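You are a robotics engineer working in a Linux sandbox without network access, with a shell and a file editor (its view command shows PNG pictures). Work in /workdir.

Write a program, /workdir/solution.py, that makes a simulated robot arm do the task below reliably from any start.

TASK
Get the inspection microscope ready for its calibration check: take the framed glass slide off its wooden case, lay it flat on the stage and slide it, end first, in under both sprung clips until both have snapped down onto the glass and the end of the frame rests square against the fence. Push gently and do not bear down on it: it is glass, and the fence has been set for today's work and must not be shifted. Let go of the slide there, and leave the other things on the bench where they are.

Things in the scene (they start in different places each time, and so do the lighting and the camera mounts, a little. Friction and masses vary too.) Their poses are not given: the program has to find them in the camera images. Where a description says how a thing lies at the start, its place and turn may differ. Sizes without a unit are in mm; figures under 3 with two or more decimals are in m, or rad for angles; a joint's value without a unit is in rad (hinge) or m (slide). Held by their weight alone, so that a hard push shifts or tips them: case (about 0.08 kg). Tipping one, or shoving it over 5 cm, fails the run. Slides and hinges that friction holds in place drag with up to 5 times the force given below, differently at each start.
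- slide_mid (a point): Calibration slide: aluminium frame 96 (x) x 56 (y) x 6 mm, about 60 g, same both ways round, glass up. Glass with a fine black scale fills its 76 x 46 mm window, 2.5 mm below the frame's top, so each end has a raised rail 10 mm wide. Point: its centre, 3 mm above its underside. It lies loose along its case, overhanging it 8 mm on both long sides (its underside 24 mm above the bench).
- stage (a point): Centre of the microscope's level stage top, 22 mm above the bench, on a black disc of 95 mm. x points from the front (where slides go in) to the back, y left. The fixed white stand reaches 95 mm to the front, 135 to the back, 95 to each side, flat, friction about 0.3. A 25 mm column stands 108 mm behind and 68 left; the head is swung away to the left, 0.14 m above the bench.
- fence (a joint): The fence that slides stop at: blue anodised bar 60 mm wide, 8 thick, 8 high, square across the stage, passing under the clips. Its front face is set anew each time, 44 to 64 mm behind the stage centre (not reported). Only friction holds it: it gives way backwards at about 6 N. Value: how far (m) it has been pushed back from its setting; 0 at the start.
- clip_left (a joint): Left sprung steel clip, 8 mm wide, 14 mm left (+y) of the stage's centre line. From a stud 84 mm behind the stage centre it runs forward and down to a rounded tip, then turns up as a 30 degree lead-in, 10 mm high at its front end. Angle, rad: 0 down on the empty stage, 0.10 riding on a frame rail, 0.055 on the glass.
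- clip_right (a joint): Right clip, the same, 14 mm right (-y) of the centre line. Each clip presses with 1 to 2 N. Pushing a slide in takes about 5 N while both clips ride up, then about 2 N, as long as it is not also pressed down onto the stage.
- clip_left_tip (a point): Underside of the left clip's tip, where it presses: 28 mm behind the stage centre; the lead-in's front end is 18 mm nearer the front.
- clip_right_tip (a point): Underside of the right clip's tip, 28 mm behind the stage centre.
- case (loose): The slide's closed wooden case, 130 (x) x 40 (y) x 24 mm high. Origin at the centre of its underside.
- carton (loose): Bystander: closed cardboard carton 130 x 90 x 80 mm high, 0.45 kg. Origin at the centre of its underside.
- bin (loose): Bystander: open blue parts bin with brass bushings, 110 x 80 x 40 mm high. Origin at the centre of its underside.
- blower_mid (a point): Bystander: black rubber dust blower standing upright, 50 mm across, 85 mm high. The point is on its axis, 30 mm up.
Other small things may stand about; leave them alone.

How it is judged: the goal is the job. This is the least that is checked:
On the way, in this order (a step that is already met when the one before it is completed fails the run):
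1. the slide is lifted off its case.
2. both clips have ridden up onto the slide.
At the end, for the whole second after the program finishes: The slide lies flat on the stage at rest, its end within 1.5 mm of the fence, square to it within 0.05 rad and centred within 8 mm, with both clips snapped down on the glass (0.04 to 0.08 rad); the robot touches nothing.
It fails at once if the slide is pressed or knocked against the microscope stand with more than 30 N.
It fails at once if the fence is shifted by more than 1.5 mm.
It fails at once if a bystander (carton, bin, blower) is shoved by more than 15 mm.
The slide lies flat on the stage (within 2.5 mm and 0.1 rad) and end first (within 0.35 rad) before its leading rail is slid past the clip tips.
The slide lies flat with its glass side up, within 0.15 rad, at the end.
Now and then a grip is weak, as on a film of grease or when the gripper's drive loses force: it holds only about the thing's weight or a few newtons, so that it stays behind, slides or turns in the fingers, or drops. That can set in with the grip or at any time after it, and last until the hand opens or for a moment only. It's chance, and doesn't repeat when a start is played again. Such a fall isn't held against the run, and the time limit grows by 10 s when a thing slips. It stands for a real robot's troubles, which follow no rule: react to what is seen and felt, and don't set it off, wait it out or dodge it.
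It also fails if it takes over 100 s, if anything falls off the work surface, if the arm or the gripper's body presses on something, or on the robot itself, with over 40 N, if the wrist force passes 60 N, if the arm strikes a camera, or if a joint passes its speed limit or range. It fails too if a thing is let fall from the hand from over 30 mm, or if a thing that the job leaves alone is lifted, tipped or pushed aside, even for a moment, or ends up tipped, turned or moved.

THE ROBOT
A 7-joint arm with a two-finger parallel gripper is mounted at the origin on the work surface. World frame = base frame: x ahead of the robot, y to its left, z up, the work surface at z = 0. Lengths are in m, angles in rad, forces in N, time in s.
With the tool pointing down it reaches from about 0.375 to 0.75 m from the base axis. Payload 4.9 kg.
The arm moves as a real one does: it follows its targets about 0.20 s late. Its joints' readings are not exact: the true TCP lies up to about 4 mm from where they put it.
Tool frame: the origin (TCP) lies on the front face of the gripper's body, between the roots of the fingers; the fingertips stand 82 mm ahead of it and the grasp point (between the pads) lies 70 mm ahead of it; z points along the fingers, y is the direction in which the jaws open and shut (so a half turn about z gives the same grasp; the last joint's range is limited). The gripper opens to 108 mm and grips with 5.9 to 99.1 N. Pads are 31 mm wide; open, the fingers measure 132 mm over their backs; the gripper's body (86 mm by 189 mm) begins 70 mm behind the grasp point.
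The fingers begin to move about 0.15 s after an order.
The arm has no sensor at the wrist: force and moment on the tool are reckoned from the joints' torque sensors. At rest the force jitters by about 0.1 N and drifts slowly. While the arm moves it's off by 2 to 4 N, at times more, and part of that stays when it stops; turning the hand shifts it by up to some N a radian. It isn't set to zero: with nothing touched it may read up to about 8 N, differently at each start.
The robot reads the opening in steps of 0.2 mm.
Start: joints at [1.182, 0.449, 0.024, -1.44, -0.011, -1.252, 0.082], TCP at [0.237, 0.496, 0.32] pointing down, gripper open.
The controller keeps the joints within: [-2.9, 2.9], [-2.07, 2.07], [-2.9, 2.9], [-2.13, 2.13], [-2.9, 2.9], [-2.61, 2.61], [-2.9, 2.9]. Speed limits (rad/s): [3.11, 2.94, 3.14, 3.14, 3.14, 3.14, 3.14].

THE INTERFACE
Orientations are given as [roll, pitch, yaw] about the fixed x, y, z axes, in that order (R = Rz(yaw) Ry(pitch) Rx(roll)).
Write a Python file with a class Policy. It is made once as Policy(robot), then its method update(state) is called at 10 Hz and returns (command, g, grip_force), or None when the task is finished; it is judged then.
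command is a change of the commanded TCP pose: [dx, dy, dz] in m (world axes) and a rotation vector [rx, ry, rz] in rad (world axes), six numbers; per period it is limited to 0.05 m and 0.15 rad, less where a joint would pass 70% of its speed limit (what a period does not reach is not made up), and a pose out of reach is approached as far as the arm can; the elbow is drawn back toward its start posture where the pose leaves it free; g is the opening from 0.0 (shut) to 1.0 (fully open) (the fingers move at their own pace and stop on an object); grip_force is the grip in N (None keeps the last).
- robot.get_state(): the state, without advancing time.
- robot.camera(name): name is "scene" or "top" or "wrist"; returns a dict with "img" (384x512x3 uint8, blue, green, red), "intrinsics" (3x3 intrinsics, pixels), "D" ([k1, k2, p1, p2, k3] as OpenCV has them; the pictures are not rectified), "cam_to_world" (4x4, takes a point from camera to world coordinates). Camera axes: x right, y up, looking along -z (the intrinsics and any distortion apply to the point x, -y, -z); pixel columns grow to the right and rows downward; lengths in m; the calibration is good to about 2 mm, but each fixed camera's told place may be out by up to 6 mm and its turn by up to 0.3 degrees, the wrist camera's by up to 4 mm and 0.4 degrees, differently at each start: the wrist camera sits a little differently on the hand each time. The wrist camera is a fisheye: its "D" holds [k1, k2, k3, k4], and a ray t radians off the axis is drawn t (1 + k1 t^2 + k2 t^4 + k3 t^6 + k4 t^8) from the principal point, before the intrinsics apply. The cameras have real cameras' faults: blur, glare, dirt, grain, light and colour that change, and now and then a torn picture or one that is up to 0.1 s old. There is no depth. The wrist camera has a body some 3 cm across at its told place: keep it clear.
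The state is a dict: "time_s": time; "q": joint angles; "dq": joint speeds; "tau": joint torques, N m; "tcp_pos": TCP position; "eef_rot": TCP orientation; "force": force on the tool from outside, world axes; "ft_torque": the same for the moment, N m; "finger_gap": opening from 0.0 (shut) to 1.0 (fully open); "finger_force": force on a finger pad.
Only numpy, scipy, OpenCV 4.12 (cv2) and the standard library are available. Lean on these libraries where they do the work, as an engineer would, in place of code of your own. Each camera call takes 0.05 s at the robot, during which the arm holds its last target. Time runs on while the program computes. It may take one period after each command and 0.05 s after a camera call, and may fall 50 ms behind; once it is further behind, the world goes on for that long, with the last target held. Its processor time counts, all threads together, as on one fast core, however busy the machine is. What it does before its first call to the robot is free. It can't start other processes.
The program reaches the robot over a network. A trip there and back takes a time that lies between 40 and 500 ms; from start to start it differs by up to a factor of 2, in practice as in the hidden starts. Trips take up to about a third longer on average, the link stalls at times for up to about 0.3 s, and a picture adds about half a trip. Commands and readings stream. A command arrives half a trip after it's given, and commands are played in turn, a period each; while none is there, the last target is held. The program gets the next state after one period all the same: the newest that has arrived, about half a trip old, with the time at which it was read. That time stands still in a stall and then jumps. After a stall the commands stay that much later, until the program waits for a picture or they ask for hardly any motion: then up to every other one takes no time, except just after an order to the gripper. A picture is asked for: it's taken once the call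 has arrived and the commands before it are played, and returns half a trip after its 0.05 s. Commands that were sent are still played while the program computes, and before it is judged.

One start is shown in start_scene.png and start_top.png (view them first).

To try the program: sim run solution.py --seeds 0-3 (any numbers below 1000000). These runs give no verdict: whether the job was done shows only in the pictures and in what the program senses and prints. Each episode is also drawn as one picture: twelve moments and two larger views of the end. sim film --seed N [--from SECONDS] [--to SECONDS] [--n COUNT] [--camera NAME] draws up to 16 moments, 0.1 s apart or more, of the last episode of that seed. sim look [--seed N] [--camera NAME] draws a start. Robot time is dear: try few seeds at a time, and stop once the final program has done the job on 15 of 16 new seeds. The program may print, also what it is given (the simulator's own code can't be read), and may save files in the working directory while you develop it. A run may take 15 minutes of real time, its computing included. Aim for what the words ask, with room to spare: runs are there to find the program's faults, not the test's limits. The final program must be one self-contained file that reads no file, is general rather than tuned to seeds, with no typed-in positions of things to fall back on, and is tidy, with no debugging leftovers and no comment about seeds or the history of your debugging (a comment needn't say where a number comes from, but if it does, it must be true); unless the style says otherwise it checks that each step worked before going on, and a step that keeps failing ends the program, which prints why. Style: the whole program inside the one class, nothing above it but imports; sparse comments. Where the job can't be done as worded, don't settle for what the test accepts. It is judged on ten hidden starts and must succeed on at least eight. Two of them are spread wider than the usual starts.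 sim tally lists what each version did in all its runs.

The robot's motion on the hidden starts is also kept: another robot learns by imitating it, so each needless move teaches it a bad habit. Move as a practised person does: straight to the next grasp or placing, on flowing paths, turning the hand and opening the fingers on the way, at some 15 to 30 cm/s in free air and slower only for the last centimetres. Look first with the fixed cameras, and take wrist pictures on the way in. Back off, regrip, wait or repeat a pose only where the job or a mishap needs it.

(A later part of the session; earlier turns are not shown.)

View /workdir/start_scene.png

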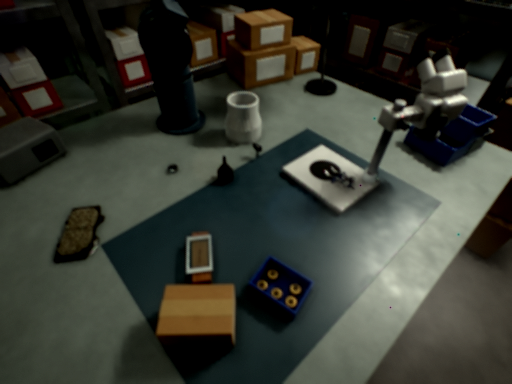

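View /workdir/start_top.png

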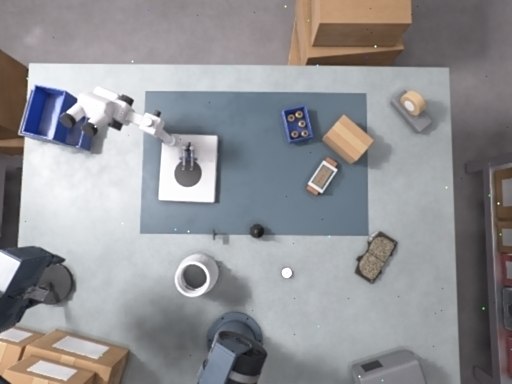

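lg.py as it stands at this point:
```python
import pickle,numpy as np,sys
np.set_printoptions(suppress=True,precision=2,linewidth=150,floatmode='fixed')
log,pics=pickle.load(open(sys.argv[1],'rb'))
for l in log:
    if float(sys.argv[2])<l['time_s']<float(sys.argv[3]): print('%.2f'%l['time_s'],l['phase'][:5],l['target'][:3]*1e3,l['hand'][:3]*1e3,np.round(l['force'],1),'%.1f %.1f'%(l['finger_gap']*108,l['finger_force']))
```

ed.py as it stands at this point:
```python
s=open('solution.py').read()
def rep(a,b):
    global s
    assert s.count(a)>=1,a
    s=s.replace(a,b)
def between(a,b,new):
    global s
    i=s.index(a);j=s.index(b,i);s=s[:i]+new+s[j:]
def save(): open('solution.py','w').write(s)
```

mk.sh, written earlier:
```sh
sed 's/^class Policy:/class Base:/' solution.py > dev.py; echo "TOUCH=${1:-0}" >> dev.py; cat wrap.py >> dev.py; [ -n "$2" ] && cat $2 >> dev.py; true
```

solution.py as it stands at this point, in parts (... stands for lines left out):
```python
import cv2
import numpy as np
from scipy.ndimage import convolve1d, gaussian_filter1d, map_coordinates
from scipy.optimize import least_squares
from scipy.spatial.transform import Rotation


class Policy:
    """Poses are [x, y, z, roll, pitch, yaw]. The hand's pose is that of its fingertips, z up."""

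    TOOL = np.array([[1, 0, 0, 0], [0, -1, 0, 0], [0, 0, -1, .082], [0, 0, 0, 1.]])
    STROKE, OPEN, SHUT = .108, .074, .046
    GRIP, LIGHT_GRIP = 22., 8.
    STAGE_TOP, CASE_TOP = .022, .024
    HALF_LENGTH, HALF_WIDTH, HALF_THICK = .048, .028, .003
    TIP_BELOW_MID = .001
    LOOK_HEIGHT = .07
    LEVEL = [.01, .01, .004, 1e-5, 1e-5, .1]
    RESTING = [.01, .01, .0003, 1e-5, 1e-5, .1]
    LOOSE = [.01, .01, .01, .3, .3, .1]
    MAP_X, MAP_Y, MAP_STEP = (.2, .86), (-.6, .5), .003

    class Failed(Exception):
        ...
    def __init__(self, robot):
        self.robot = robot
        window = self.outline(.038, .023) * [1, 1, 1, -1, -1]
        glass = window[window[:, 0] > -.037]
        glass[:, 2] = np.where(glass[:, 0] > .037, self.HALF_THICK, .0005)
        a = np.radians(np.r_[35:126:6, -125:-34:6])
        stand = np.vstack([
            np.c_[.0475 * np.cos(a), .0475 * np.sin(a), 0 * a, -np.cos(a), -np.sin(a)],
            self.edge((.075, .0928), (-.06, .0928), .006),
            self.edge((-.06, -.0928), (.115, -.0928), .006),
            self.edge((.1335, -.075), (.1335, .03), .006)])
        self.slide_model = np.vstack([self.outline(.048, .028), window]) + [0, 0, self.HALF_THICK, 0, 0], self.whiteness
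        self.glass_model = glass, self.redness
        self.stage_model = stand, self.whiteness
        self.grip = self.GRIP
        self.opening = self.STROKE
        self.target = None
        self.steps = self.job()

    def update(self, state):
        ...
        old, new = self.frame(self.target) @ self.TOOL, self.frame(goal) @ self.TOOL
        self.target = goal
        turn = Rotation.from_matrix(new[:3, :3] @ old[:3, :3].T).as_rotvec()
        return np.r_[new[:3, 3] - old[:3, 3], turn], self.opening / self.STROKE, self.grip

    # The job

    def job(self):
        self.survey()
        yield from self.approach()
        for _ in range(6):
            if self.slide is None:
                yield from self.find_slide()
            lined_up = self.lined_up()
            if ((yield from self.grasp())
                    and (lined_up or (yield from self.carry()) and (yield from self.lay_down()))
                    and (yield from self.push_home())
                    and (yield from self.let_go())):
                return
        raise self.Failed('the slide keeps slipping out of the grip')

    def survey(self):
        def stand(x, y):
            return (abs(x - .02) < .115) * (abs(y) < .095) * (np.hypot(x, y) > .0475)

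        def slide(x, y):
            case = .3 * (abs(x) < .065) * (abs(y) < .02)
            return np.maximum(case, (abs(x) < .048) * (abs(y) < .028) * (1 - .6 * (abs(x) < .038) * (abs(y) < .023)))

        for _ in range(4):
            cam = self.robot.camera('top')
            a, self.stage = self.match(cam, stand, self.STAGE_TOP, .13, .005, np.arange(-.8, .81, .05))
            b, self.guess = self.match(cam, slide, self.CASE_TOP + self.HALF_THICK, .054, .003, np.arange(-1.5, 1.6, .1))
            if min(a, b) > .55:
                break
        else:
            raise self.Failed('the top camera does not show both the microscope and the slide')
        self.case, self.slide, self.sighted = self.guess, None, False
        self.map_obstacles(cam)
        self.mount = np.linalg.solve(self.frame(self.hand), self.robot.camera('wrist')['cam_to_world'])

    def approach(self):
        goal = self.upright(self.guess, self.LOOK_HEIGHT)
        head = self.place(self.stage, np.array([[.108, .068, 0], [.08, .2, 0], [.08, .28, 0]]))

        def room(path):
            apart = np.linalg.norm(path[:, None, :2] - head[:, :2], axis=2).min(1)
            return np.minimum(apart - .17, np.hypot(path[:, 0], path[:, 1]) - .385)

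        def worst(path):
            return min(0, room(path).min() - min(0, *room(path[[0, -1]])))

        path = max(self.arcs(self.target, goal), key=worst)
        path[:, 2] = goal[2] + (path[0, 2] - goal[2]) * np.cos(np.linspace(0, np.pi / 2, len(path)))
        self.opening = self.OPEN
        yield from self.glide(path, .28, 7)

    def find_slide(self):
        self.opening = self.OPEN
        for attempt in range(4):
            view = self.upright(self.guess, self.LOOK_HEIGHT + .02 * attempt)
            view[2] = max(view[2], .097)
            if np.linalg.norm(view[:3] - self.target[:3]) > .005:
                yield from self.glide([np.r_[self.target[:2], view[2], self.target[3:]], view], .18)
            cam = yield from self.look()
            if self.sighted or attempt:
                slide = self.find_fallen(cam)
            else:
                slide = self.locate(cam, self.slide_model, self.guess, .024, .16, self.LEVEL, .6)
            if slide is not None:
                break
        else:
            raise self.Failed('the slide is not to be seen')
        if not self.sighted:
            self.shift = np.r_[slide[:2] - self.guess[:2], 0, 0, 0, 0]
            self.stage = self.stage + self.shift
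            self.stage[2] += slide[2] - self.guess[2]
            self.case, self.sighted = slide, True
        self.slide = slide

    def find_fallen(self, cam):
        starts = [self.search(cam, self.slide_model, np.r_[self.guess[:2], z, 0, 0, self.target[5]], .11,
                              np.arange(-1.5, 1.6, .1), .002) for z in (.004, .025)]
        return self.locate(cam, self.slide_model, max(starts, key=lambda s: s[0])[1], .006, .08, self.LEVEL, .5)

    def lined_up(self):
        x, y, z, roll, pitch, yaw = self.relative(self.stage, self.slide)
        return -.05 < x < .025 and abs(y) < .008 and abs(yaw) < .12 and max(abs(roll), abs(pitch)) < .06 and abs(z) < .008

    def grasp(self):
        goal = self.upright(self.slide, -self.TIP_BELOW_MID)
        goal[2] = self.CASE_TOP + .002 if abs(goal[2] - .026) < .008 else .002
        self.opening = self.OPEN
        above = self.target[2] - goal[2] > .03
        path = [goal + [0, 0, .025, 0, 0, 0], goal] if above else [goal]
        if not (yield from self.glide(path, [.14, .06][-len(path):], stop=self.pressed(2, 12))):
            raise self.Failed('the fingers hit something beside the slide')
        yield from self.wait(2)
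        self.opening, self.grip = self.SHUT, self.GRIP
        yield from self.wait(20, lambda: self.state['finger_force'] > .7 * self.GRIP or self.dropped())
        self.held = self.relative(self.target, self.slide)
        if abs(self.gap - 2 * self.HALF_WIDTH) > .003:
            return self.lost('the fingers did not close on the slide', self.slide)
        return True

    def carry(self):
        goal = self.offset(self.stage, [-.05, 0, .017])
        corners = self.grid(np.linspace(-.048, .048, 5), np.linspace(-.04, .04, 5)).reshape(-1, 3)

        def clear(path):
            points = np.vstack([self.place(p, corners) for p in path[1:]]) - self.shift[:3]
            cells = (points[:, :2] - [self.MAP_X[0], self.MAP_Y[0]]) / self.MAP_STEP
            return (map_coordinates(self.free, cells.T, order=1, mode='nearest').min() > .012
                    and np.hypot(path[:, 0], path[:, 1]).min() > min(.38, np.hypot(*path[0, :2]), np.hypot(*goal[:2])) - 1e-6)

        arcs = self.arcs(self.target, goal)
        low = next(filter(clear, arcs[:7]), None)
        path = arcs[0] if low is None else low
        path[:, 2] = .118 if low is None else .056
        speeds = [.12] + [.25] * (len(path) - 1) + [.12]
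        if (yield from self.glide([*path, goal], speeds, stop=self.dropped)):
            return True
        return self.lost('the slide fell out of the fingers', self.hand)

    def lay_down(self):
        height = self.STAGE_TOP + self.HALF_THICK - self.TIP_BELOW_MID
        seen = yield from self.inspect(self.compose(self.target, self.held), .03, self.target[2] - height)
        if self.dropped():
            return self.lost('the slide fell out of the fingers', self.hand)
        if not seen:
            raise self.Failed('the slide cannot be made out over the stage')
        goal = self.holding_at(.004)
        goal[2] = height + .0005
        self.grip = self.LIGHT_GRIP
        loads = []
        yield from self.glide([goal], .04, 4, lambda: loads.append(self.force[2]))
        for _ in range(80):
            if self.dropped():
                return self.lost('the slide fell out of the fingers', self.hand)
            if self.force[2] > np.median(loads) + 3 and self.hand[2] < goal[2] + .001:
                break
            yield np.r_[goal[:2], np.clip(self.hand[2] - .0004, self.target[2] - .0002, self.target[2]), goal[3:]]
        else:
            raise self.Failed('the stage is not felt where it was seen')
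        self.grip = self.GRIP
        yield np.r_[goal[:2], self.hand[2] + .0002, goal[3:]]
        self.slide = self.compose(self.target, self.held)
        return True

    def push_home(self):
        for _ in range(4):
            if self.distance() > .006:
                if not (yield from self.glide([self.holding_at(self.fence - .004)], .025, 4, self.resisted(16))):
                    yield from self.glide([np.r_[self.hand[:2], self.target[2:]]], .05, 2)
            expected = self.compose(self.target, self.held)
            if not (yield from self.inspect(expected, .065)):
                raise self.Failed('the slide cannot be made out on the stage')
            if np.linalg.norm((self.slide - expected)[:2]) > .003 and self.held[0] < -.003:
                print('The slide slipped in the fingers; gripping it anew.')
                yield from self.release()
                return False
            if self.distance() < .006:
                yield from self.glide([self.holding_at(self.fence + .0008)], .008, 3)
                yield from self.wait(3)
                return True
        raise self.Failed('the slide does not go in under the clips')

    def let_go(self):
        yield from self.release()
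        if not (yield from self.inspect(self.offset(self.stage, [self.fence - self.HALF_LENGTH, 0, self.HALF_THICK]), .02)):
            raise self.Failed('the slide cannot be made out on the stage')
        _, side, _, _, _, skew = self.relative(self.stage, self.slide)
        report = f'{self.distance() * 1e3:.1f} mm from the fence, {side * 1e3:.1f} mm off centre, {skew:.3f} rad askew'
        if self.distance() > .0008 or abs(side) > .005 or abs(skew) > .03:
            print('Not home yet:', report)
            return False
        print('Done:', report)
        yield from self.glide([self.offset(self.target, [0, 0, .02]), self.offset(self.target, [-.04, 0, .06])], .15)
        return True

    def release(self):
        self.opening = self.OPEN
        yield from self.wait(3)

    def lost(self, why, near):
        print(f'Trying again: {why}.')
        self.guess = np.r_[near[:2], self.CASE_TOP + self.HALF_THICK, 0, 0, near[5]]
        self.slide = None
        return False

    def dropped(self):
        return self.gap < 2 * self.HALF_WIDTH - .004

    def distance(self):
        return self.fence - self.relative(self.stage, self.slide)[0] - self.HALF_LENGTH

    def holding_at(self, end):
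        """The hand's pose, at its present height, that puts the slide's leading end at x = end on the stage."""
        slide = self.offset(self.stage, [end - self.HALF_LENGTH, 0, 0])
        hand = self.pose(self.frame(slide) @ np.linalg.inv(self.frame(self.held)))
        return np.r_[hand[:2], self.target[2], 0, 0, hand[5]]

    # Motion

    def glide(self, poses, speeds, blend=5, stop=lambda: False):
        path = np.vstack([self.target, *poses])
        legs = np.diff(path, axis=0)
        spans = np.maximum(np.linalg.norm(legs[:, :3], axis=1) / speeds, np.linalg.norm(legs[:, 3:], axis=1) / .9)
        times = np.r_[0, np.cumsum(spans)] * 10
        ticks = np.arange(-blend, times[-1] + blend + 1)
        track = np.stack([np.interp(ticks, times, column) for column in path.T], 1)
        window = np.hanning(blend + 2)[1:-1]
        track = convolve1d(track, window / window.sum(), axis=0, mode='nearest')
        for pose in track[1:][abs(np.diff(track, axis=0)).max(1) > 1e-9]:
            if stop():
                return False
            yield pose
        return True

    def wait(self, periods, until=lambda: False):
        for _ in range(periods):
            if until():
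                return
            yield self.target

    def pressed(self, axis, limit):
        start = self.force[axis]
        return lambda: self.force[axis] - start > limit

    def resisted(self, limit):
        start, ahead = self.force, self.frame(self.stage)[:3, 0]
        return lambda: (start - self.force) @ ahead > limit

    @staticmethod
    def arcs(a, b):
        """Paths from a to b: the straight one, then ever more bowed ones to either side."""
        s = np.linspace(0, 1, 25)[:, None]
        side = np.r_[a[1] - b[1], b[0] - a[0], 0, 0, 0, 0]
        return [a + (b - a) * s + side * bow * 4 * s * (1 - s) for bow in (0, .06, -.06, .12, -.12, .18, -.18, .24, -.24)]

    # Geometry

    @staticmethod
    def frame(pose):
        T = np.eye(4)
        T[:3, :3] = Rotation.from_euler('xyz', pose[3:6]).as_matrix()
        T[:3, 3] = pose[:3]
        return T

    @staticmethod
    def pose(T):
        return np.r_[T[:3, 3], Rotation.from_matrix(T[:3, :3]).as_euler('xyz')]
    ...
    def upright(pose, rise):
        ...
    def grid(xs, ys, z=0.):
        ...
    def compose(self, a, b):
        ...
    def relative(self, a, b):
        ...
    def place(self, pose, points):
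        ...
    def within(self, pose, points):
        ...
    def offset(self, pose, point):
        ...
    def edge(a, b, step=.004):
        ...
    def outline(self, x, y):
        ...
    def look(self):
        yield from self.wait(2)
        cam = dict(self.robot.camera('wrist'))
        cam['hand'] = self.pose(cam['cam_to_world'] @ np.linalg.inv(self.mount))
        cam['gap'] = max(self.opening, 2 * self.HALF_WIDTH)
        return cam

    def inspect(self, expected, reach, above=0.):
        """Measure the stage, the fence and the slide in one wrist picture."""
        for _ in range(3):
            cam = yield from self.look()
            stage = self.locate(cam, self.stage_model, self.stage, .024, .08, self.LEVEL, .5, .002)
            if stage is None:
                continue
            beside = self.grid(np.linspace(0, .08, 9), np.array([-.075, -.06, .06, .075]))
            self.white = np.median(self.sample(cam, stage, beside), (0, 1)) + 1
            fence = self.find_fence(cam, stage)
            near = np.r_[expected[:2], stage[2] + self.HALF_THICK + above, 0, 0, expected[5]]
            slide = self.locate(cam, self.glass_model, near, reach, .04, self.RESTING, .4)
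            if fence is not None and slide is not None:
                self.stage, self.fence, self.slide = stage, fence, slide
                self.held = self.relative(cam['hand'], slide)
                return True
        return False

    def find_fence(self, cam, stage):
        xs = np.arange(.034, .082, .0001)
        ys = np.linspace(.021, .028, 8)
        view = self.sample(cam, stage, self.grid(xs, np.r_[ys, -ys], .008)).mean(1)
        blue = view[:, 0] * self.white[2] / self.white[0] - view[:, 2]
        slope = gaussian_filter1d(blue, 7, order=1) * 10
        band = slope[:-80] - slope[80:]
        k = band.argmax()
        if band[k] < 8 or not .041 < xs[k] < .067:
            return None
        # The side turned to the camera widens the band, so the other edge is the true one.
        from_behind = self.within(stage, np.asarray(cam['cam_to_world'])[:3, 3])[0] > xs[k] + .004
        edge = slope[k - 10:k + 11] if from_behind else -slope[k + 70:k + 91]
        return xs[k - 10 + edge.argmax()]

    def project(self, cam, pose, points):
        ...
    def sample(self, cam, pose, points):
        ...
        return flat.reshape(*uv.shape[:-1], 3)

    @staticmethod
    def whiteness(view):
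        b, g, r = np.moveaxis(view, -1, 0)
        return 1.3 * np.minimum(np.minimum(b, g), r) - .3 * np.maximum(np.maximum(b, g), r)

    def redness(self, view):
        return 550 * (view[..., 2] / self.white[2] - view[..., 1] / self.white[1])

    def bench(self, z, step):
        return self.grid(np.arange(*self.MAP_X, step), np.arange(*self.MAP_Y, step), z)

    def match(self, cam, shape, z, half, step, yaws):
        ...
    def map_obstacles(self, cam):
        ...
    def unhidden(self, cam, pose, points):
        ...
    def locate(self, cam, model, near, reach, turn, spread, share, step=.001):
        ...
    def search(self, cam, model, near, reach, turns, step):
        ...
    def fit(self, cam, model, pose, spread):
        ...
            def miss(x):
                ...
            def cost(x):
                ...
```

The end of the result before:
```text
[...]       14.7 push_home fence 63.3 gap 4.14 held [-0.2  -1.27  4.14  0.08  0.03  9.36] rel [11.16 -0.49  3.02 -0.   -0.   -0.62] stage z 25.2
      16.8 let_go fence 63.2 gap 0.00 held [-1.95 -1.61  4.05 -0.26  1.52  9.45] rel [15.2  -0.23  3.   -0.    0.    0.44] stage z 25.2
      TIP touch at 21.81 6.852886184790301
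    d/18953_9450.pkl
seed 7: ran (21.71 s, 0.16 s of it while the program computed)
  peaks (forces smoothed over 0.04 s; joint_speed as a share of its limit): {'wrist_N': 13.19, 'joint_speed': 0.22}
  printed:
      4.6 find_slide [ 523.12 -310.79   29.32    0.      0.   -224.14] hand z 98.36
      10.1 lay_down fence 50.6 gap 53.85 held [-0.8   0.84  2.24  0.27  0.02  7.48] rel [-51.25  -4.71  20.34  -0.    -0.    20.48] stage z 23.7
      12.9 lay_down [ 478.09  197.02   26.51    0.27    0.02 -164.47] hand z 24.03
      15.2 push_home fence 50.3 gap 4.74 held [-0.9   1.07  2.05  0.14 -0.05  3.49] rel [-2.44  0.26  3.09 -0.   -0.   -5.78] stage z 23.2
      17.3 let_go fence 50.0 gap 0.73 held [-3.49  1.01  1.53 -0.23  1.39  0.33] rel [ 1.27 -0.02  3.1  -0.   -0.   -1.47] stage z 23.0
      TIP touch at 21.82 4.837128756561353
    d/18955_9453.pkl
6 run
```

```bash
cd /workdir; python3 lg.py d/18923_8240.pkl 8.3 15.3; echo;  python3 lg.py d/18955_9453.pkl 14.3 17.6
```

```text
8.61 lay_d [521.12 214.76  35.08] [521.18 213.76  37.50] [-1.30  5.10 -1.70] 55.8 22.0
8.71 lay_d [521.19 215.73  31.77] [521.21 213.82  37.58] [-1.20  4.70 -1.50] 56.2 8.0
8.81 lay_d [521.27 216.77  28.26] [521.20 213.89  37.46] [-1.40  4.10 -1.50] 56.2 8.0
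8.91 lay_d [521.33 217.49  25.79] [521.18 214.24  36.86] [-1.10  3.70 -0.30] 56.2 8.0
9.01 lay_d [521.35 217.81  24.71] [521.38 214.93  35.68] [-2.00  4.00 -1.10] 56.2 8.0
9.11 lay_d [521.36 217.87  24.50] [521.69 215.79  33.48] [-1.10  3.80 -0.00] 56.2 8.0
9.21 lay_d [521.36 217.87  24.50] [521.52 216.55  30.08] [-2.40  5.40  1.00] 56.2 8.0
9.31 lay_d [521.36 217.87  24.50] [521.28 217.15  27.12] [-2.80  2.90 -0.60] 56.2 8.0
9.41 lay_d [521.36 217.87  24.50] [521.25 217.52  25.48] [-3.00  4.00 -0.40] 56.2 8.0
9.51 lay_d [521.36 217.87  24.30] [521.24 217.64  24.59] [-2.60  3.70  0.50] 56.2 8.0
9.61 lay_d [521.36 217.87  24.10] [521.09 217.59  23.95] [-2.00  2.70  0.50] 56.2 8.0
9.71 lay_d [521.36 217.87  23.90] [521.17 217.66  24.04] [-2.00  2.60 -0.10] 56.2 8.0
9.81 lay_d [521.36 217.87  23.87] [521.33 217.78  24.27] [-1.30  2.30 -0.40] 56.2 8.0
9.91 lay_d [521.36 217.87  23.87] [521.38 217.83  24.28] [-1.60  2.50 -0.50] 56.2 8.0
10.01 lay_d [521.36 217.87  23.74] [521.39 217.84  24.14] [-1.50  2.60 -0.70] 56.2 8.0
10.11 lay_d [521.36 217.87  23.60] [521.40 217.85  24.00] [-1.50  2.90 -0.50] 56.2 8.0
10.21 lay_d [521.36 217.87  23.55] [521.40 217.86  23.95] [-1.70  3.00  0.10] 56.2 8.0
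10.31 lay_d [521.36 217.87  23.52] [521.40 217.86  23.92] [-2.00  2.90  0.30] 56.2 8.0
10.41 lay_d [521.36 217.87  23.45] [521.40 217.87  23.85] [-2.50  2.70  0.90] 56.2 8.0
10.51 lay_d [521.36 217.87  23.98] [521.41 217.87  23.78] [-2.90  2.80  2.80] 56.2 8.0
10.61 push_ [521.69 217.78  23.98] [521.41 217.87  23.77] [-3.10  3.00  3.70] 56.2 8.0
10.71 push_ [522.90 217.47  23.98] [521.41 217.87  23.75] [-3.50  2.90  4.80] 55.8 22.0
10.81 push_ [524.99 216.94  23.98] [521.41 217.88  23.77] [-3.40  2.80  3.70] 55.8 22.0
10.91 push_ [527.41 216.32  23.98] [521.44 217.88  23.81] [-3.00  3.40  2.10] 55.8 22.0
11.01 push_ [529.83 215.70  23.98] [521.78 217.82  23.81] [-2.90  3.80  2.20] 55.8 22.0
11.11 push_ [532.26 215.08  23.98] [522.57 217.52  23.84] [-3.00  3.70  0.80] 55.8 22.0
11.21 push_ [534.68 214.46  23.98] [524.73 217.08  24.43] [-2.80  4.00  0.30] 55.8 22.0
11.31 push_ [537.10 213.84  23.98] [527.06 216.50  24.53] [-3.60  5.00 -0.60] 55.8 22.0
11.41 push_ [539.52 213.22  23.98] [529.27 215.85  24.25] [-3.60  5.50 -0.80] 55.8 22.0
11.51 push_ [541.94 212.60  23.98] [531.55 215.22  24.07] [-2.90  5.00 -0.40] 55.8 22.0
11.61 push_ [544.37 211.98  23.98] [533.79 214.64  23.98] [-3.40  5.20 -2.60] 55.8 22.0
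11.71 push_ [546.79 211.36  23.98] [535.41 214.13  23.81] [-4.60  5.30  0.90] 55.8 22.0
11.81 push_ [549.21 210.74  23.98] [537.92 213.64  23.84] [-4.80  5.60  0.10] 55.8 22.0
11.91 push_ [551.63 210.12  23.98] [540.32 213.01  23.83] [-6.30  5.10  1.10] 55.8 22.0
12.01 push_ [554.05 209.50  23.98] [542.41 212.43  23.80] [-8.80  6.10  2.10] 55.8 22.0
12.11 push_ [556.47 208.88  23.98] [545.74 211.76  23.91] [-2.30  4.60 -3.90] 55.8 22.0
12.21 push_ [558.90 208.26  23.98] [548.64 210.84  23.88] [-3.10  6.00 -3.40] 55.8 22.0
12.31 push_ [561.32 207.64  23.98] [550.93 210.18  23.89] [-2.40  5.00 -3.30] 55.8 22.0
12.41 push_ [563.74 207.02  23.98] [553.32 209.62  23.90] [-3.10  6.60 -2.80] 55.8 22.0
12.51 push_ [565.97 206.44  23.98] [556.46 208.96  24.07] [ 1.40  4.70 -3.50] 55.8 22.0
12.61 push_ [567.57 206.04  23.98] [558.00 208.34  23.92] [-3.50  5.90 -3.80] 55.8 22.0
12.71 push_ [568.29 205.85  23.98] [560.36 207.89  23.93] [-3.80  4.50 -2.60] 55.8 22.0
12.81 push_ [568.44 205.81  23.98] [562.84 207.27  23.93] [-3.20  3.40 -3.80] 55.8 22.0
12.91 push_ [568.44 205.81  23.98] [565.04 206.67  23.92] [-4.10  4.30 -4.30] 55.8 22.0
13.01 push_ [568.44 205.81  23.98] [566.74 206.21  23.92] [-3.70  4.30 -3.50] 55.8 22.0
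13.11 push_ [568.63 205.77  23.98] [567.74 205.94  23.92] [-3.80  4.60 -4.00] 55.8 22.0
13.53 push_ [569.22 205.64  23.98] [568.29 205.82  23.82] [-5.60  5.40  4.20] 55.8 22.0
13.63 push_ [570.00 205.47  23.98] [568.33 205.82  23.85] [-5.00  5.60  2.70] 55.8 22.0
13.73 push_ [570.78 205.29  23.98] [568.40 205.81  23.86] [-4.60  5.80  1.80] 55.8 22.0
13.83 push_ [571.56 205.12  23.98] [568.55 205.78  23.84] [-4.60  6.10  2.60] 55.8 22.0
13.93 push_ [572.33 204.95  23.98] [569.13 205.68  23.91] [-3.00  5.70 -2.50] 55.8 22.0
14.03 push_ [572.90 204.82  23.98] [570.05 205.53  24.18] [-2.60  4.70 -3.00] 55.8 22.0
14.13 push_ [573.09 204.78  23.98] [570.87 205.37  24.45] [-2.90  4.70 -3.30] 55.8 22.0
14.23 push_ [573.09 204.78  23.98] [571.59 205.20  24.35] [-2.70  5.50 -4.00] 55.8 22.0
14.33 push_ [573.09 204.78  23.98] [571.95 205.08  24.13] [-4.40  5.90 -3.20] 55.8 22.0
14.43 push_ [573.09 204.78  23.98] [571.97 205.08  23.97] [-6.10  6.50 -1.90] 55.8 22.0
14.53 let_g [573.09 204.78  23.98] [571.99 205.07  23.93] [-7.40  7.00 -0.60] 55.8 22.0
14.63 let_g [573.09 204.78  23.98] [571.99 205.07  23.89] [-7.90  7.00  1.70] 55.8 22.0
14.73 let_g [573.09 204.78  23.98] [571.99 205.07  23.85] [-8.60  7.00  4.30] 55.8 22.0
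14.83 let_g [573.09 204.78  23.98] [572.00 205.08  23.82] [-9.40  7.00  7.30] 56.0 10.3
14.93 let_g [573.09 204.78  23.98] [573.75 204.60  23.99] [-1.00  4.00 -0.40] 65.0 0.0
15.03 let_g [573.09 204.78  23.68] [573.86 204.48  23.93] [-1.10  3.30 -1.00] 72.7 0.0

14.37 push_ [514.49 190.13  24.27] [501.36 192.14  24.06] [-7.60 -5.40  1.60] 55.8 22.0
14.47 push_ [516.96 189.72  24.27] [505.23 191.79  24.24] [-1.20 -5.20 -2.60] 55.8 22.0
14.57 push_ [519.10 189.36  24.27] [507.76 191.23  24.21] [-2.10 -5.90 -3.10] 55.8 22.0
14.67 push_ [520.37 189.15  24.27] [510.08 190.81  24.20] [-2.60 -5.10 -4.10] 55.8 22.0
14.77 push_ [520.74 189.09  24.27] [512.59 190.44  24.24] [-0.30 -5.50 -3.60] 55.8 22.0
14.87 push_ [520.76 189.09  24.27] [515.72 190.08  24.42] [-0.30 -6.90 -3.80] 55.8 22.0
14.97 push_ [520.76 189.09  24.27] [517.01 189.62  24.20] [-0.90 -7.00 -3.70] 55.8 22.0
15.07 push_ [520.76 189.09  24.27] [518.87 189.37  24.19] [-0.60 -5.10 -3.30] 55.8 22.0
15.17 push_ [520.95 189.05  24.27] [519.99 189.18  24.21] [-0.50 -5.30 -3.60] 55.8 22.0
15.68 push_ [521.54 188.92  24.27] [520.75 189.11  24.28] [-1.00 -6.00 -3.60] 55.8 22.0
15.78 push_ [522.32 188.75  24.27] [520.76 189.11  24.28] [-1.10 -5.90 -3.70] 55.8 22.0
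15.88 push_ [523.10 188.58  24.27] [520.77 189.11  24.28] [-1.10 -5.80 -3.60] 55.8 22.0
15.97 push_ [523.88 188.41  24.27] [520.92 189.09  24.32] [-0.90 -6.00 -3.70] 55.8 22.0
16.07 push_ [524.67 188.25  24.27] [521.27 189.04  24.37] [-1.30 -6.40 -3.50] 55.8 22.0
16.18 push_ [525.39 188.09  24.27] [521.85 188.91  24.35] [-1.50 -4.90 -3.80] 55.8 22.0
16.27 push_ [525.87 187.99  24.27] [522.56 188.73  24.31] [-1.00 -4.50 -4.30] 55.8 22.0
16.38 push_ [526.01 187.95  24.27] [523.31 188.54  24.30] [-1.00 -5.30 -3.40] 55.8 22.0
16.48 push_ [526.01 187.95  24.27] [524.08 188.37  24.29] [-0.70 -5.30 -3.80] 55.8 22.0
16.57 push_ [526.01 187.95  24.27] [524.78 188.22  24.28] [-2.40 -3.90 -3.70] 55.8 22.0
16.68 push_ [526.01 187.95  24.27] [524.79 188.20  24.16] [-3.90 -3.90 -3.10] 55.8 22.0
16.77 let_g [526.01 187.95  24.27] [524.81 188.18  24.13] [-5.70 -3.50 -2.00] 55.8 22.0
16.88 let_g [526.01 187.95  24.27] [524.81 188.18  24.13] [-5.90 -3.60 -1.80] 55.8 22.0
16.98 let_g [526.01 187.95  24.27] [524.81 188.17  24.12] [-6.20 -3.80 -1.50] 55.8 22.0
17.07 let_g [526.01 187.95  24.27] [524.81 188.17  24.11] [-6.30 -3.70 -0.90] 55.8 22.0
17.18 let_g [526.01 187.95  24.27] [525.87 188.08  24.32] [-0.10 -5.60  0.20] 59.4 0.0
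17.27 let_g [526.01 187.95  23.97] [526.86 188.02  24.57] [ 0.60 -5.00  0.50] 70.4 0.0
```

```bash
cd /workdir; mv d/* old/; python3 - <<'E'
from ed import *
between("    def job(self):","    def survey",'''    def job(self):
        self.survey()
        yield from self.approach()
        for _ in range(7):
            if self.slide is None:
                yield from self.find_slide()
            grip, plain = self.choose_grip()
            in_line = plain and self.in_line()
            if not (yield from self.grasp(grip)):
                continue
            if not plain:
                yield from self.pull_clear()
            elif ((in_line or (yield from self.carry()) and (yield from self.lay_down()))
                  and (yield from self.push_home()) and (yield from self.let_go())):
                return
        self.opening = self.OPEN if self.dropped() else self.opening
        raise self.Failed('seven grips did not get the slide home')

''')
rep("        self.opening = self.OPEN if self.dropped() else self.opening\n","")
rep("self.case, self.slide, self.sighted = self.guess, None, False","self.case, self.slide = self.guess, None\n        self.sighted = self.entered = False")
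between("    def find_slide","    def lay_down",'''    def find_slide(self):
        self.opening = self.OPEN
        for attempt in range(4):
            view = self.upright(self.guess, self.LOOK_HEIGHT + .02 * attempt)
            if attempt or self.sighted:
                view = self.offset(view, [-.025, 0, 0])
                yield from self.glide([np.r_[self.target[:2], view[2], self.target[3:]], view], .18)
            cam = yield from self.look()
            if self.sighted:
                self.slide = self.find_fallen(cam)
            else:
                self.slide = self.locate(cam, self.slide_model, self.guess, .024, .16, self.LEVEL, .55)
            if self.slide is not None:
                break
        else:
            raise self.Failed('the slide is not to be seen')
        if not self.sighted:
            self.shift = np.r_[self.slide[:3] - self.guess[:3], 0, 0, 0]
            self.stage = self.stage + self.shift
            self.case, self.sighted = self.offset(self.slide, [0, 0, -self.HALF_THICK]), True
            self.level = self.CASE_TOP

    def choose_grip(self):
        """Where the fingertips go and how wide the slide is there; and whether that is the plain grip for the job."""
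        base = np.r_[self.slide[:2], self.level + self.TIP_GAP, 0, 0, self.slide[5]]
        if self.entered or self.level == self.CASE_TOP:
            return (base, self.WIDTH), True
        across = base - [0, 0, 0, 0, 0, np.copysign(np.pi / 2, base[5] - self.stage[5])]
        roll, pitch = abs(self.slide[3:5])
        sides = [(self.offset(base, [x, 0, 0]), self.WIDTH) for x in (0, -.015, .015, -.03, .03, -.045, .045)]
        ends = [(self.offset(across, [x, 0, 0]), self.LENGTH) for x in (0, -.012, .012, -.024, .024)]
        grips = sides + ends if roll <= max(pitch, .1) else ends + sides
        grips = [g for g in grips if self.ground(self.fingers(*g)).max() <= self.level]
        if not grips:
            raise self.Failed('the fingers have no room beside the slide')
        grip = max(grips, key=lambda g: min(self.clearance(self.fingers(*g)).min(), .003))
        return grip, grip is sides[0] and roll == pitch == 0

    def in_line(self):
        x, y, _, _, _, yaw = self.relative(self.stage, self.slide)
        return self.entered or self.level == self.STAGE_TOP and -.06 < x < -.04 and abs(y) < .01 and abs(yaw) < .12

    def grasp(self, grip):
        goal, self.width = grip
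        self.opening = min(self.width + 2 * self.FINGER_GAP, self.STROKE)
        if self.target[2] - goal[2] > .03:
            over = self.target[2] if np.linalg.norm((goal - self.target)[[0, 1, 5]] * [1, 1, .1]) > .03 else goal[2] + .03
            route, speeds = [np.r_[goal[:2], over, goal[3:]], goal + [0, 0, .015, 0, 0, 0], goal], [.16, .14, .06]
        else:
            route, speeds = [goal], .08
        if not (yield from self.glide(route, speeds, stop=self.resisted([0, 0, -1], 14))):
            yield from self.glide([self.offset(self.hand, [0, 0, .03])], .15, 2)
            return self.lost('the fingers met something beside the slide', self.slide)
        yield from self.wait(2)
        yield from self.wait(10, lambda: self.gap > self.width + .004)
        self.opening, self.grip = self.width - .01, self.GRIP
        yield from self.wait(14, lambda: self.gripping() or self.dropped())
        self.held = self.relative(self.target, self.slide)
        if abs(self.gap - self.width) > .004:
            return self.lost('the fingers did not close on the slide', self.slide)
        if not self.gripping():
            print('Trying again: the grip is weak.')
            yield from self.release()
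            return False
        return True

    def carry(self):
        goal = self.offset(self.stage, [-.05, 0, 0])
        goal[2] = self.STAGE_TOP + .017
        footprint = self.grid(np.linspace(-.048, .048, 5), np.linspace(-.04, .04, 5)).reshape(-1, 3)

        def clear(path):
            return self.clearance(np.vstack([self.place(p, footprint) for p in path[1:]])).min() > .012

        arcs = sorted(self.arcs(self.target, goal), key=lambda path: -self.reach(path))
        low = next((path for path in arcs[:7] if self.reach(path) == 0 and clear(path)), None)
        path = arcs[0] if low is None else low
        path[:, 2] = .118 if low is None else .056
        speeds = [.15] + [.25] * (len(path) - 1) + [.15]
        if (yield from self.glide([*path, goal], speeds, stop=self.dropped)):
            return True
        return self.lost('the slide fell out of the fingers', self.hand)

''')
between("    def lay_down","    def dropped",'''    def lay_down(self):
        height = self.STAGE_TOP + self.TIP_GAP
        seen = yield from self.inspect(self.compose(self.target, self.held), .03, self.target[2] - height)
        goal = self.holding_at(.004) if seen else self.target.copy()
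        goal[2] = height + .0006
        self.grip = self.LIGHT_GRIP
        loads = []
        yield from self.glide([goal], .04, 4, lambda: loads.append(self.force[2]) or self.dropped())
        for _ in range(80):
            if self.dropped():
                return self.lost('the slide fell out of the fingers', self.hand)
            if self.force[2] > np.median(loads) + 3 and self.hand[2] < goal[2] + .0008:
                break
            yield np.r_[goal[:2], np.clip(self.hand[2] - .0004, self.target[2] - .0002, self.target[2]), goal[3:]]
        else:
            raise self.Failed('the stage is not felt where it was seen')
        self.grip = self.GRIP
        yield np.r_[goal[:2], self.hand[2] + .0003, goal[3:]]
        if not seen:
            yield from self.release()
            return self.lost('the slide could not be made out in the fingers', self.hand)
        self.slide, self.level = self.compose(self.target, self.held), self.STAGE_TOP
        return True

    def push_home(self):
        self.entered = True
        ahead = self.frame(self.stage)[:3, 0]
        for _ in range(4):
            if self.distance() > .006:
                if not (yield from self.glide([self.holding_at(self.fence - .004)], .025, 4, self.resisted(ahead, 16))):
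                    yield from self.glide([np.r_[self.hand[:2], self.target[2:]]], .08, 2)
            expected = self.compose(self.target, self.held)
            if not (yield from self.inspect(expected, .065)):
                yield from self.release()
                return self.lost('the slide could not be made out in the fingers', self.hand)
            if (expected - self.slide)[:3] @ ahead > .004 or self.dropped():
                print('Trying again: the slide slipped in the fingers.')
                yield from self.release()
                return False
            if self.distance() < .006:
                yield from self.glide([self.holding_at(self.fence + .0003)], .008, 3)
                yield from self.wait(3)
                return True
        raise self.Failed('the slide does not go in under the clips')

    def let_go(self):
        yield from self.release()
        if not (yield from self.inspect(self.offset(self.stage, [self.fence - self.LENGTH / 2, 0, 0]), .02)):
            return self.lost('the slide could not be made out on the stage', self.hand)
        _, side, _, _, _, skew = self.relative(self.stage, self.slide)
        report = f'{self.distance() * 1e3:.1f} mm from the fence, {side * 1e3:.1f} mm off centre, {skew:.3f} rad askew.'
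        if self.distance() > .001 or abs(side) > .005 or abs(skew) > .025:
            print('Trying again: the slide is', report)
            return False
        yield from self.wait(10, lambda: self.gap > self.WIDTH + .008)
        yield from self.glide([self.offset(self.target, [0, 0, .02]), self.offset(self.target, [-.04, 0, .06])], .15)
        print('Done: the slide is', report)
        return True

    def pull_clear(self):
        """Move a slide that lies tilted or hemmed in to the nearest open, level place."""
        around = self.grid(np.linspace(-.056, .056, 9), np.linspace(-.056, .056, 9)).reshape(-1, 3)
        steps = [np.array([r * np.cos(a), r * np.sin(a), 0]) for r in (.02, .04, .06, .08, .1) for a in np.arange(12) * np.pi / 6]
        flat = self.upright(self.slide, 0)

        def merit(step):
            points = self.place(flat, around) + step
            level = self.ground(points).max() <= self.level == self.ground(self.place(flat, around / 3) + step).min()
            return level, np.hypot(*(self.target[:2] + step[:2])) > .38, min(self.clearance(points).min(), .005)

        step = np.r_[max(steps, key=merit), 0, 0, 0]
        up, start = np.array([0, 0, .004, 0, 0, 0]), self.target
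        self.grip = self.LIGHT_GRIP
        yield from self.glide([start + up, start + up + step, start + step], [.03, .08, .03], 3)
        yield from self.wait(2)
        yield from self.release()
        self.lost('the slide had to be pulled clear first', self.slide + step)

    def release(self):
        self.opening = min(self.width + 2 * self.FINGER_GAP, self.STROKE)
        yield from self.wait(2)

    def lost(self, why, near):
        print(f'Trying again: {why}.')
        self.guess = np.r_[near[:2], self.CASE_TOP + self.HALF_THICK, 0, 0, self.facing(near[5])]
        self.slide = None
        return False

    def facing(self, yaw):
        """Of the slide's two equal headings, the one nearer the stage's."""
        return self.stage[5] + (yaw - self.stage[5] + np.pi / 2) % np.pi - np.pi / 2

    def gripping(self):
        return self.state['finger_force'] > .6 * self.GRIP

''')
rep("self.gap < 2 * self.HALF_WIDTH - .004","self.gap < self.width - .004")
rep("self.HALF_LENGTH","self.LENGTH / 2")
rep("max(self.opening, 2 * self.HALF_WIDTH)","max(self.opening, self.WIDTH)")
rep("    STROKE, OPEN, SHUT = .108, .074, .046\n","    STROKE, OPEN, FINGER_GAP, TIP_GAP = .108, .074, .009, .002\n")
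rep("    HALF_LENGTH, HALF_WIDTH, HALF_THICK = .048, .028, .003\n    TIP_BELOW_MID = .001\n","    LENGTH, WIDTH, HALF_THICK = .096, .056, .003\n")
rep("        self.opening = self.STROKE\n","        self.opening, self.fence = self.STROKE, self.NEAREST_FENCE\n")
rep("STAGE_TOP, CASE_TOP = .022, .024","STAGE_TOP, CASE_TOP, NEAREST_FENCE = .022, .024, .044")
rep("        self.glass_model = glass,","        self.window_model = window + [0, 0, .001, 0, 0], self.redness\n        self.case_model = self.outline(.065, .02), self.brownness\n        self.glass_model = glass,")
between("        def room(path):","        path[:, 2] = goal[2] +",'''        def merit(path):
            apart = np.linalg.norm(path[:, None, :2] - head[:, :2], axis=2).min(1)
            return self.reach(path) + min(0, apart.min() - min(.17, *apart[[0, -1]]))

        path = max(self.arcs(self.target, goal), key=merit)
''')
between("    def pressed","    @staticmethod\n    def arcs",'''    def resisted(self, direction, limit):
        start = self.force
        return lambda: (start - self.force) @ direction > limit

    @staticmethod
    def reach(path):
        """Zero if a path keeps far enough from the base, else negative."""
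        radius = np.hypot(path[:, 0], path[:, 1])
        return min(0, radius.min() - min(.385, *radius[[0, -1]]))

''')
rep("    # Geometry\n",'''    # Surroundings

    def fingers(self, pose, width):
        ys = width / 2 + np.linspace(.002, self.FINGER_GAP + .013, 5)
        return self.place(pose, self.grid(np.linspace(-.02, .02, 7), np.r_[ys, -ys]).reshape(-1, 3))

    def ground(self, points):
        def inside(pose, front, back, side):
            x, y, _ = self.within(pose, points).T
            return (front < x) & (x < back) & (abs(y) < side)

        fittings = inside(self.stage, .009, .135, .019) | inside(self.stage, .043, .135, .031) | inside(self.stage, .085, .135, .095)
        return np.select([fittings, inside(self.case, -.065, .065, .02), inside(self.stage, -.095, .135, .095)],
                         [.05, self.CASE_TOP, self.STAGE_TOP], 0.)

    def clearance(self, points):
        cells = (points[:, :2] - self.shift[:2] - [self.MAP_X[0], self.MAP_Y[0]]) / self.MAP_STEP
        return map_coordinates(self.free, cells.T, order=1, mode='nearest')

    # Geometry
''')
rep("        cam['gap'] =",'''        if self.target[2] > .035 and np.linalg.norm((cam['hand'] - self.target)[:3]) > .005:
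            yield from self.wait(6)
            self.target = self.hand  # motion beyond the arm's reach was dropped by the controller
        cam['gap'] =''')
rep('''            beside = self.grid(np.linspace(0, .08, 9), np.array([-.075, -.06, .06, .075]))
            self.white = np.median(self.sample(cam, stage, beside), (0, 1)) + 1
''','''            self.balance(cam, stage)
''')
rep("    def find_fence",'''    def balance(self, cam, stage):
        beside = self.grid(np.linspace(0, .08, 9), np.array([-.075, -.06, .06, .075]))
        self.white = np.median(self.sample(cam, stage, beside), (0, 1)) + 1

    def find_fallen(self, cam):
        """The slide wherever and however it lies; also notes the level that its lowest part rests on."""
        stage = self.locate(cam, self.stage_model, self.stage, .016, .04, self.LEVEL, .45, .002)
        case = self.locate(cam, self.case_model, self.case, .04, .28, self.RESTING, .45, .002)
        self.stage = self.stage if stage is None else stage
        self.case = self.case if case is None else case
        self.balance(cam, self.stage)
        bias = self.stage[2] - self.STAGE_TOP
        fits = []
        for model in (self.slide_model, self.window_model):
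            for z in (.003, .014, .026):
                near = np.r_[self.guess[:2], z + bias, 0, 0, self.target[5]]
                score, pose = self.search(cam, model, near, .11, np.arange(-1.55, 1.6, .07), .002)
                pose = self.fit(cam, model, self.fit(cam, model, pose, self.LOOSE)[0], self.LOOSE)[0]
                pose, matched = self.fit(cam, model, pose, self.LOOSE)
                fits.append((matched + score / 4, matched, pose, model))
        _, matched, pose, model = max(fits, key=lambda f: f[0])
        if matched < .55:
            return None
        under = self.place(pose, self.grid(np.linspace(-.044, .044, 7), np.linspace(-.024, .024, 5), -self.HALF_THICK).reshape(-1, 3))
        self.level = 0. if under[:, 2].min() - bias < .013 else self.CASE_TOP if self.CASE_TOP in self.ground(under) else self.STAGE_TOP
        if self.entered or np.hypot(*pose[3:5]) < .12 and self.ground(under).max() <= self.level:
            pose = self.fit(cam, model, np.r_[pose[:2], self.level + self.HALF_THICK + bias, 0, 0, pose[5]], self.RESTING)[0]
            pose[3:5] = 0
        if abs(self.facing(pose[5]) - pose[5]) > 1:
            pose[3:] = -pose[3], -pose[4], self.facing(pose[5])
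        return pose

    def find_fence''')
rep("    def redness(",'''    @staticmethod
    def brownness(view):
        return 1.5 * (view[..., 2] - view[..., 0])

    def redness(''')
save()
E
cat > inj.py <<'E'

# dev only: lets the slide go part of the way along the carry, to exercise the recovery
class Policy(Policy):
    done=False
    def update(s,st):
        r=super().update(st)
        if r is None: return r
        if s.phase=='carry' and not s.done:
            if not hasattr(s,'p0'):
                s.p0=s.target.copy(); s.n=0
                s.where=WHERE[int(abs(s.p0[0])*1e3)%len(WHERE)]
            rel=s.within(s.stage,s.target[:3]); go=np.linalg.norm((s.target-s.p0)[:2])
            if s.n or {'case':go>.012,'edge':rel[1]>-.135,'stand':rel[1]>-.06,'mid':go>.06}[s.where]:
                s.n+=1
                if s.n==1: print('  INJECT',s.where)
                if s.n>2: s.done=True
                else: return r[0],.062/.108,r[2]
        return r
    def choose_grip(s):
        g=super().choose_grip();print('  grip',g[0][0]*1e3,g[0][1],g[1],'level',s.level);return g
E
sh mk.sh 0 inj.py; echo "WHERE=['case','edge','stand','mid']" >> dev.py; sim run dev.py --seeds 30-33 | grep -v drawn
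```

```text
seed 30: ran (37.88 s, 5.5 s of it while the program computed)
  peaks (forces smoothed over 0.04 s; joint_speed as a share of its limit): {'wrist_N': 10.49, 'joint_speed': 0.28}
  printed:
      4.3 find_slide [ 447.52 -251.92   25.88    0.     -0.   -165.78] hand z 98.96
      grip [ 447.52 -251.92   26.      0.      0.   -165.78] 0.056 True level 0.024
      INJECT mid
    Trying again: the slide fell out of the fingers.
      9.3 find_slide [ 464.11 -187.19    3.06    0.      0.   -124.07] hand z 96.95
      grip [ 464.11 -187.19    2.      0.      0.   1446.73] 0.096 False level 0.0
    Trying again: the slide had to be pulled clear first.
      20.1 find_slide [ 471.84 -170.74    3.31    0.      0.   -117.79] hand z 97.83
      grip [ 471.84 -170.74    2.      0.      0.   -117.79] 0.056 True level 0.0
      27.1 lay_down fence 59.6 gap 61.67 held [-1.76 -0.06  0.15  0.4  -0.49 -1.52] rel [-50.07  -2.54  18.01   0.     0.     0.63] stage z 21.7
      30.5 lay_down [474.76  51.23  24.26   0.4   -0.49  50.79] hand z 23.79
      33.1 push_home fence 59.0 gap 4.20 held [-1.94  0.03 -0.6   0.06  0.03  2.08] rel [ 6.8  -0.38  3.03  0.    0.    2.85] stage z 20.5
      35.0 let_go fence 59.1 gap 0.38 held [-3.71 -0.09 -0.64 -0.04  2.26 -1.13] rel [10.72 -0.17  3.02  0.    0.   -2.25] stage z 20.6
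    Done: the slide is 0.4 mm from the fence, -0.2 mm off centre, -0.002 rad askew.
    d/19227_13671.pkl
seed 31: ran (31.41 s, 5.78 s of it while the program computed)
  peaks (forces smoothed over 0.04 s; joint_speed as a share of its limit): {'wrist_N': 16.64, 'joint_speed': 0.28}
  printed:
      4.1 find_slide [ 542.98 -205.43   28.4     0.     -0.    500.02] hand z 98.78
      grip [ 542.98 -205.43   26.      0.      0.    500.02] 0.056 True level 0.024
      INJECT stand
    Trying again: the slide fell out of the fingers.
      9.2 lay_down None hand z 38.92
      10.7 find_slide [476.41  -5.79  27.79   0.     0.    27.14] hand z 96.38
      grip [476.41  -5.79  24.     0.     0.    27.14] 0.056 True level 0.022
      17.0 lay_down fence 57.7 gap 59.48 held [ 0.4  -3.33  2.    0.85 -0.19 -3.78] rel [-49.78  -5.27  18.02   0.     0.    -1.18] stage z 23.5
    Trying again: the slide fell out of the fingers.
      17.4 lay_down None hand z 39.13
      18.5 find_slide [459.21  40.71  27.26   0.     0.   -23.13] hand z 96.35
      grip [459.21  40.71  24.     0.     0.   -23.13] 0.056 True level 0.022
      25.9 push_home fence 57.3 gap 6.50 held [-1.22 -3.41  1.71  0.36 -1.24 -3.87] rel [ 2.8  -4.56  3.03  0.    0.   -4.38] stage z 22.8
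      26.9 push_home fence 57.1 gap 4.23 held [-1.25 -3.31  1.64  1.   -0.1  -2.17] rel [ 4.87 -1.8   3.03  0.    0.    0.24] stage z 22.7
      28.7 let_go fence 57.0 gap 0.31 held [-1.47 -3.62  1.98  0.18 -0.91 -2.87] rel [ 8.69 -0.44  3.03  0.    0.   -1.21] stage z 22.6
    Done: the slide is 0.3 mm from the fence, -0.4 mm off centre, -0.001 rad askew.
    d/19228_13674.pkl
seed 32: ran (35.59 s, 5.53 s of it while the program computed)
  peaks (forces smoothed over 0.04 s; joint_speed as a share of its limit): {'wrist_N': 6.88, 'joint_speed': 0.26}
  printed:
      3.9 find_slide [ 500.05 -150.43   29.5     0.      0.     -4.98] hand z 98.42
      grip [ 500.05 -150.43   26.      0.      0.     -4.98] 0.056 True level 0.024
      INJECT case
    Trying again: the slide fell out of the fingers.
      8.4 find_slide [508.99 -83.83   6.34   0.     0.    -0.34] hand z 97.18
      grip [  508.99   -83.83     2.       0.       0.   -1571.13] 0.096 False level 0.0
    Trying again: the slide had to be pulled clear first.
      19.2 find_slide [517.37 -66.19   6.97   0.     0.    -6.39] hand z 98.00
      grip [517.37 -66.19   2.     0.     0.    -6.39] 0.056 True level 0.0
      25.9 lay_down fence 57.9 gap 57.00 held [-1.08  0.47  2.83  0.29 -0.18 -3.65] rel [-47.1   -0.26  18.01   0.    -0.    -3.05] stage z 24.5
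      28.5 lay_down [ 465.84  144.61   27.32    0.29   -0.18 -116.02] hand z 24.16
      31.0 push_home fence 57.5 gap 4.58 held [-1.2   0.49  2.33  0.09 -0.01 -5.6 ] rel [ 4.92 -0.37  3.03  0.   -0.   -3.04] stage z 23.8
      32.8 let_go fence 57.4 gap 0.27 held [-2.79  0.37  2.1  -0.27  1.94 -7.39] rel [ 9.13 -0.12  3.    0.   -0.    0.05] stage z 23.9
    Done: the slide is 0.3 mm from the fence, -0.1 mm off centre, 0.000 rad askew.
    d/19224_13677.pkl
seed 33: ran (46.29 s, 8.06 s of it while the program computed)
  peaks (forces smoothed over 0.04 s; joint_speed as a share of its limit): {'wrist_N': 10.06, 'joint_speed': 0.28}
  printed:
      3.8 find_slide [ 565.51 -117.47   27.05    0.     -0.   -383.49] hand z 98.31
      grip [ 565.51 -117.47   26.      0.      0.   -383.49] 0.056 True level 0.024
      INJECT edge
    Trying again: the slide fell out of the fingers.
      8.5 find_slide [ 525.97  -15.88    5.7     0.      0.   -240.06] hand z 96.65
      grip [ 525.97  -15.88    2.      0.      0.   1330.73] 0.096 False level 0.0
    Trying again: the slide had to be pulled clear first.
      20.2 find_slide [ 437.47  -67.41    3.69    0.      0.   -240.59] hand z 98.26
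      grip [ 466.61  -74.56    2.      0.      0.   -240.59] 0.056 False level 0.0
    Trying again: the slide had to be pulled clear first.
      29.1 find_slide [ 388.07 -153.85    3.82    0.      0.   -237.67] hand z 96.98
      grip [ 388.07 -153.85    2.      0.      0.   -237.67] 0.056 True level 0.0
      36.9 lay_down fence 55.9 gap 55.02 held [-2.   -0.09 -0.33  0.07  0.1  -2.38] rel [-47.12  -1.7   18.05  -0.     0.     4.87] stage z 22.0
      39.3 lay_down [ 495.04  124.48   24.31    0.07    0.1  -156.73] hand z 24.30
      41.8 push_home fence 55.7 gap 4.22 held [-1.83 -0.06 -0.12  0.1   0.   -1.58] rel [ 3.48 -0.4   3.04 -0.    0.    0.27] stage z 21.5
      43.6 let_go fence 55.5 gap 0.44 held [-3.7  -0.26 -0.44 -0.33  1.83 -3.51] rel [ 7.06 -0.26  3.02 -0.    0.   -0.36] stage z 21.4
    Done: the slide is 0.4 mm from the fence, -0.3 mm off centre, -0.000 rad askew.
    d/19239_13676.pkl
4 run
```

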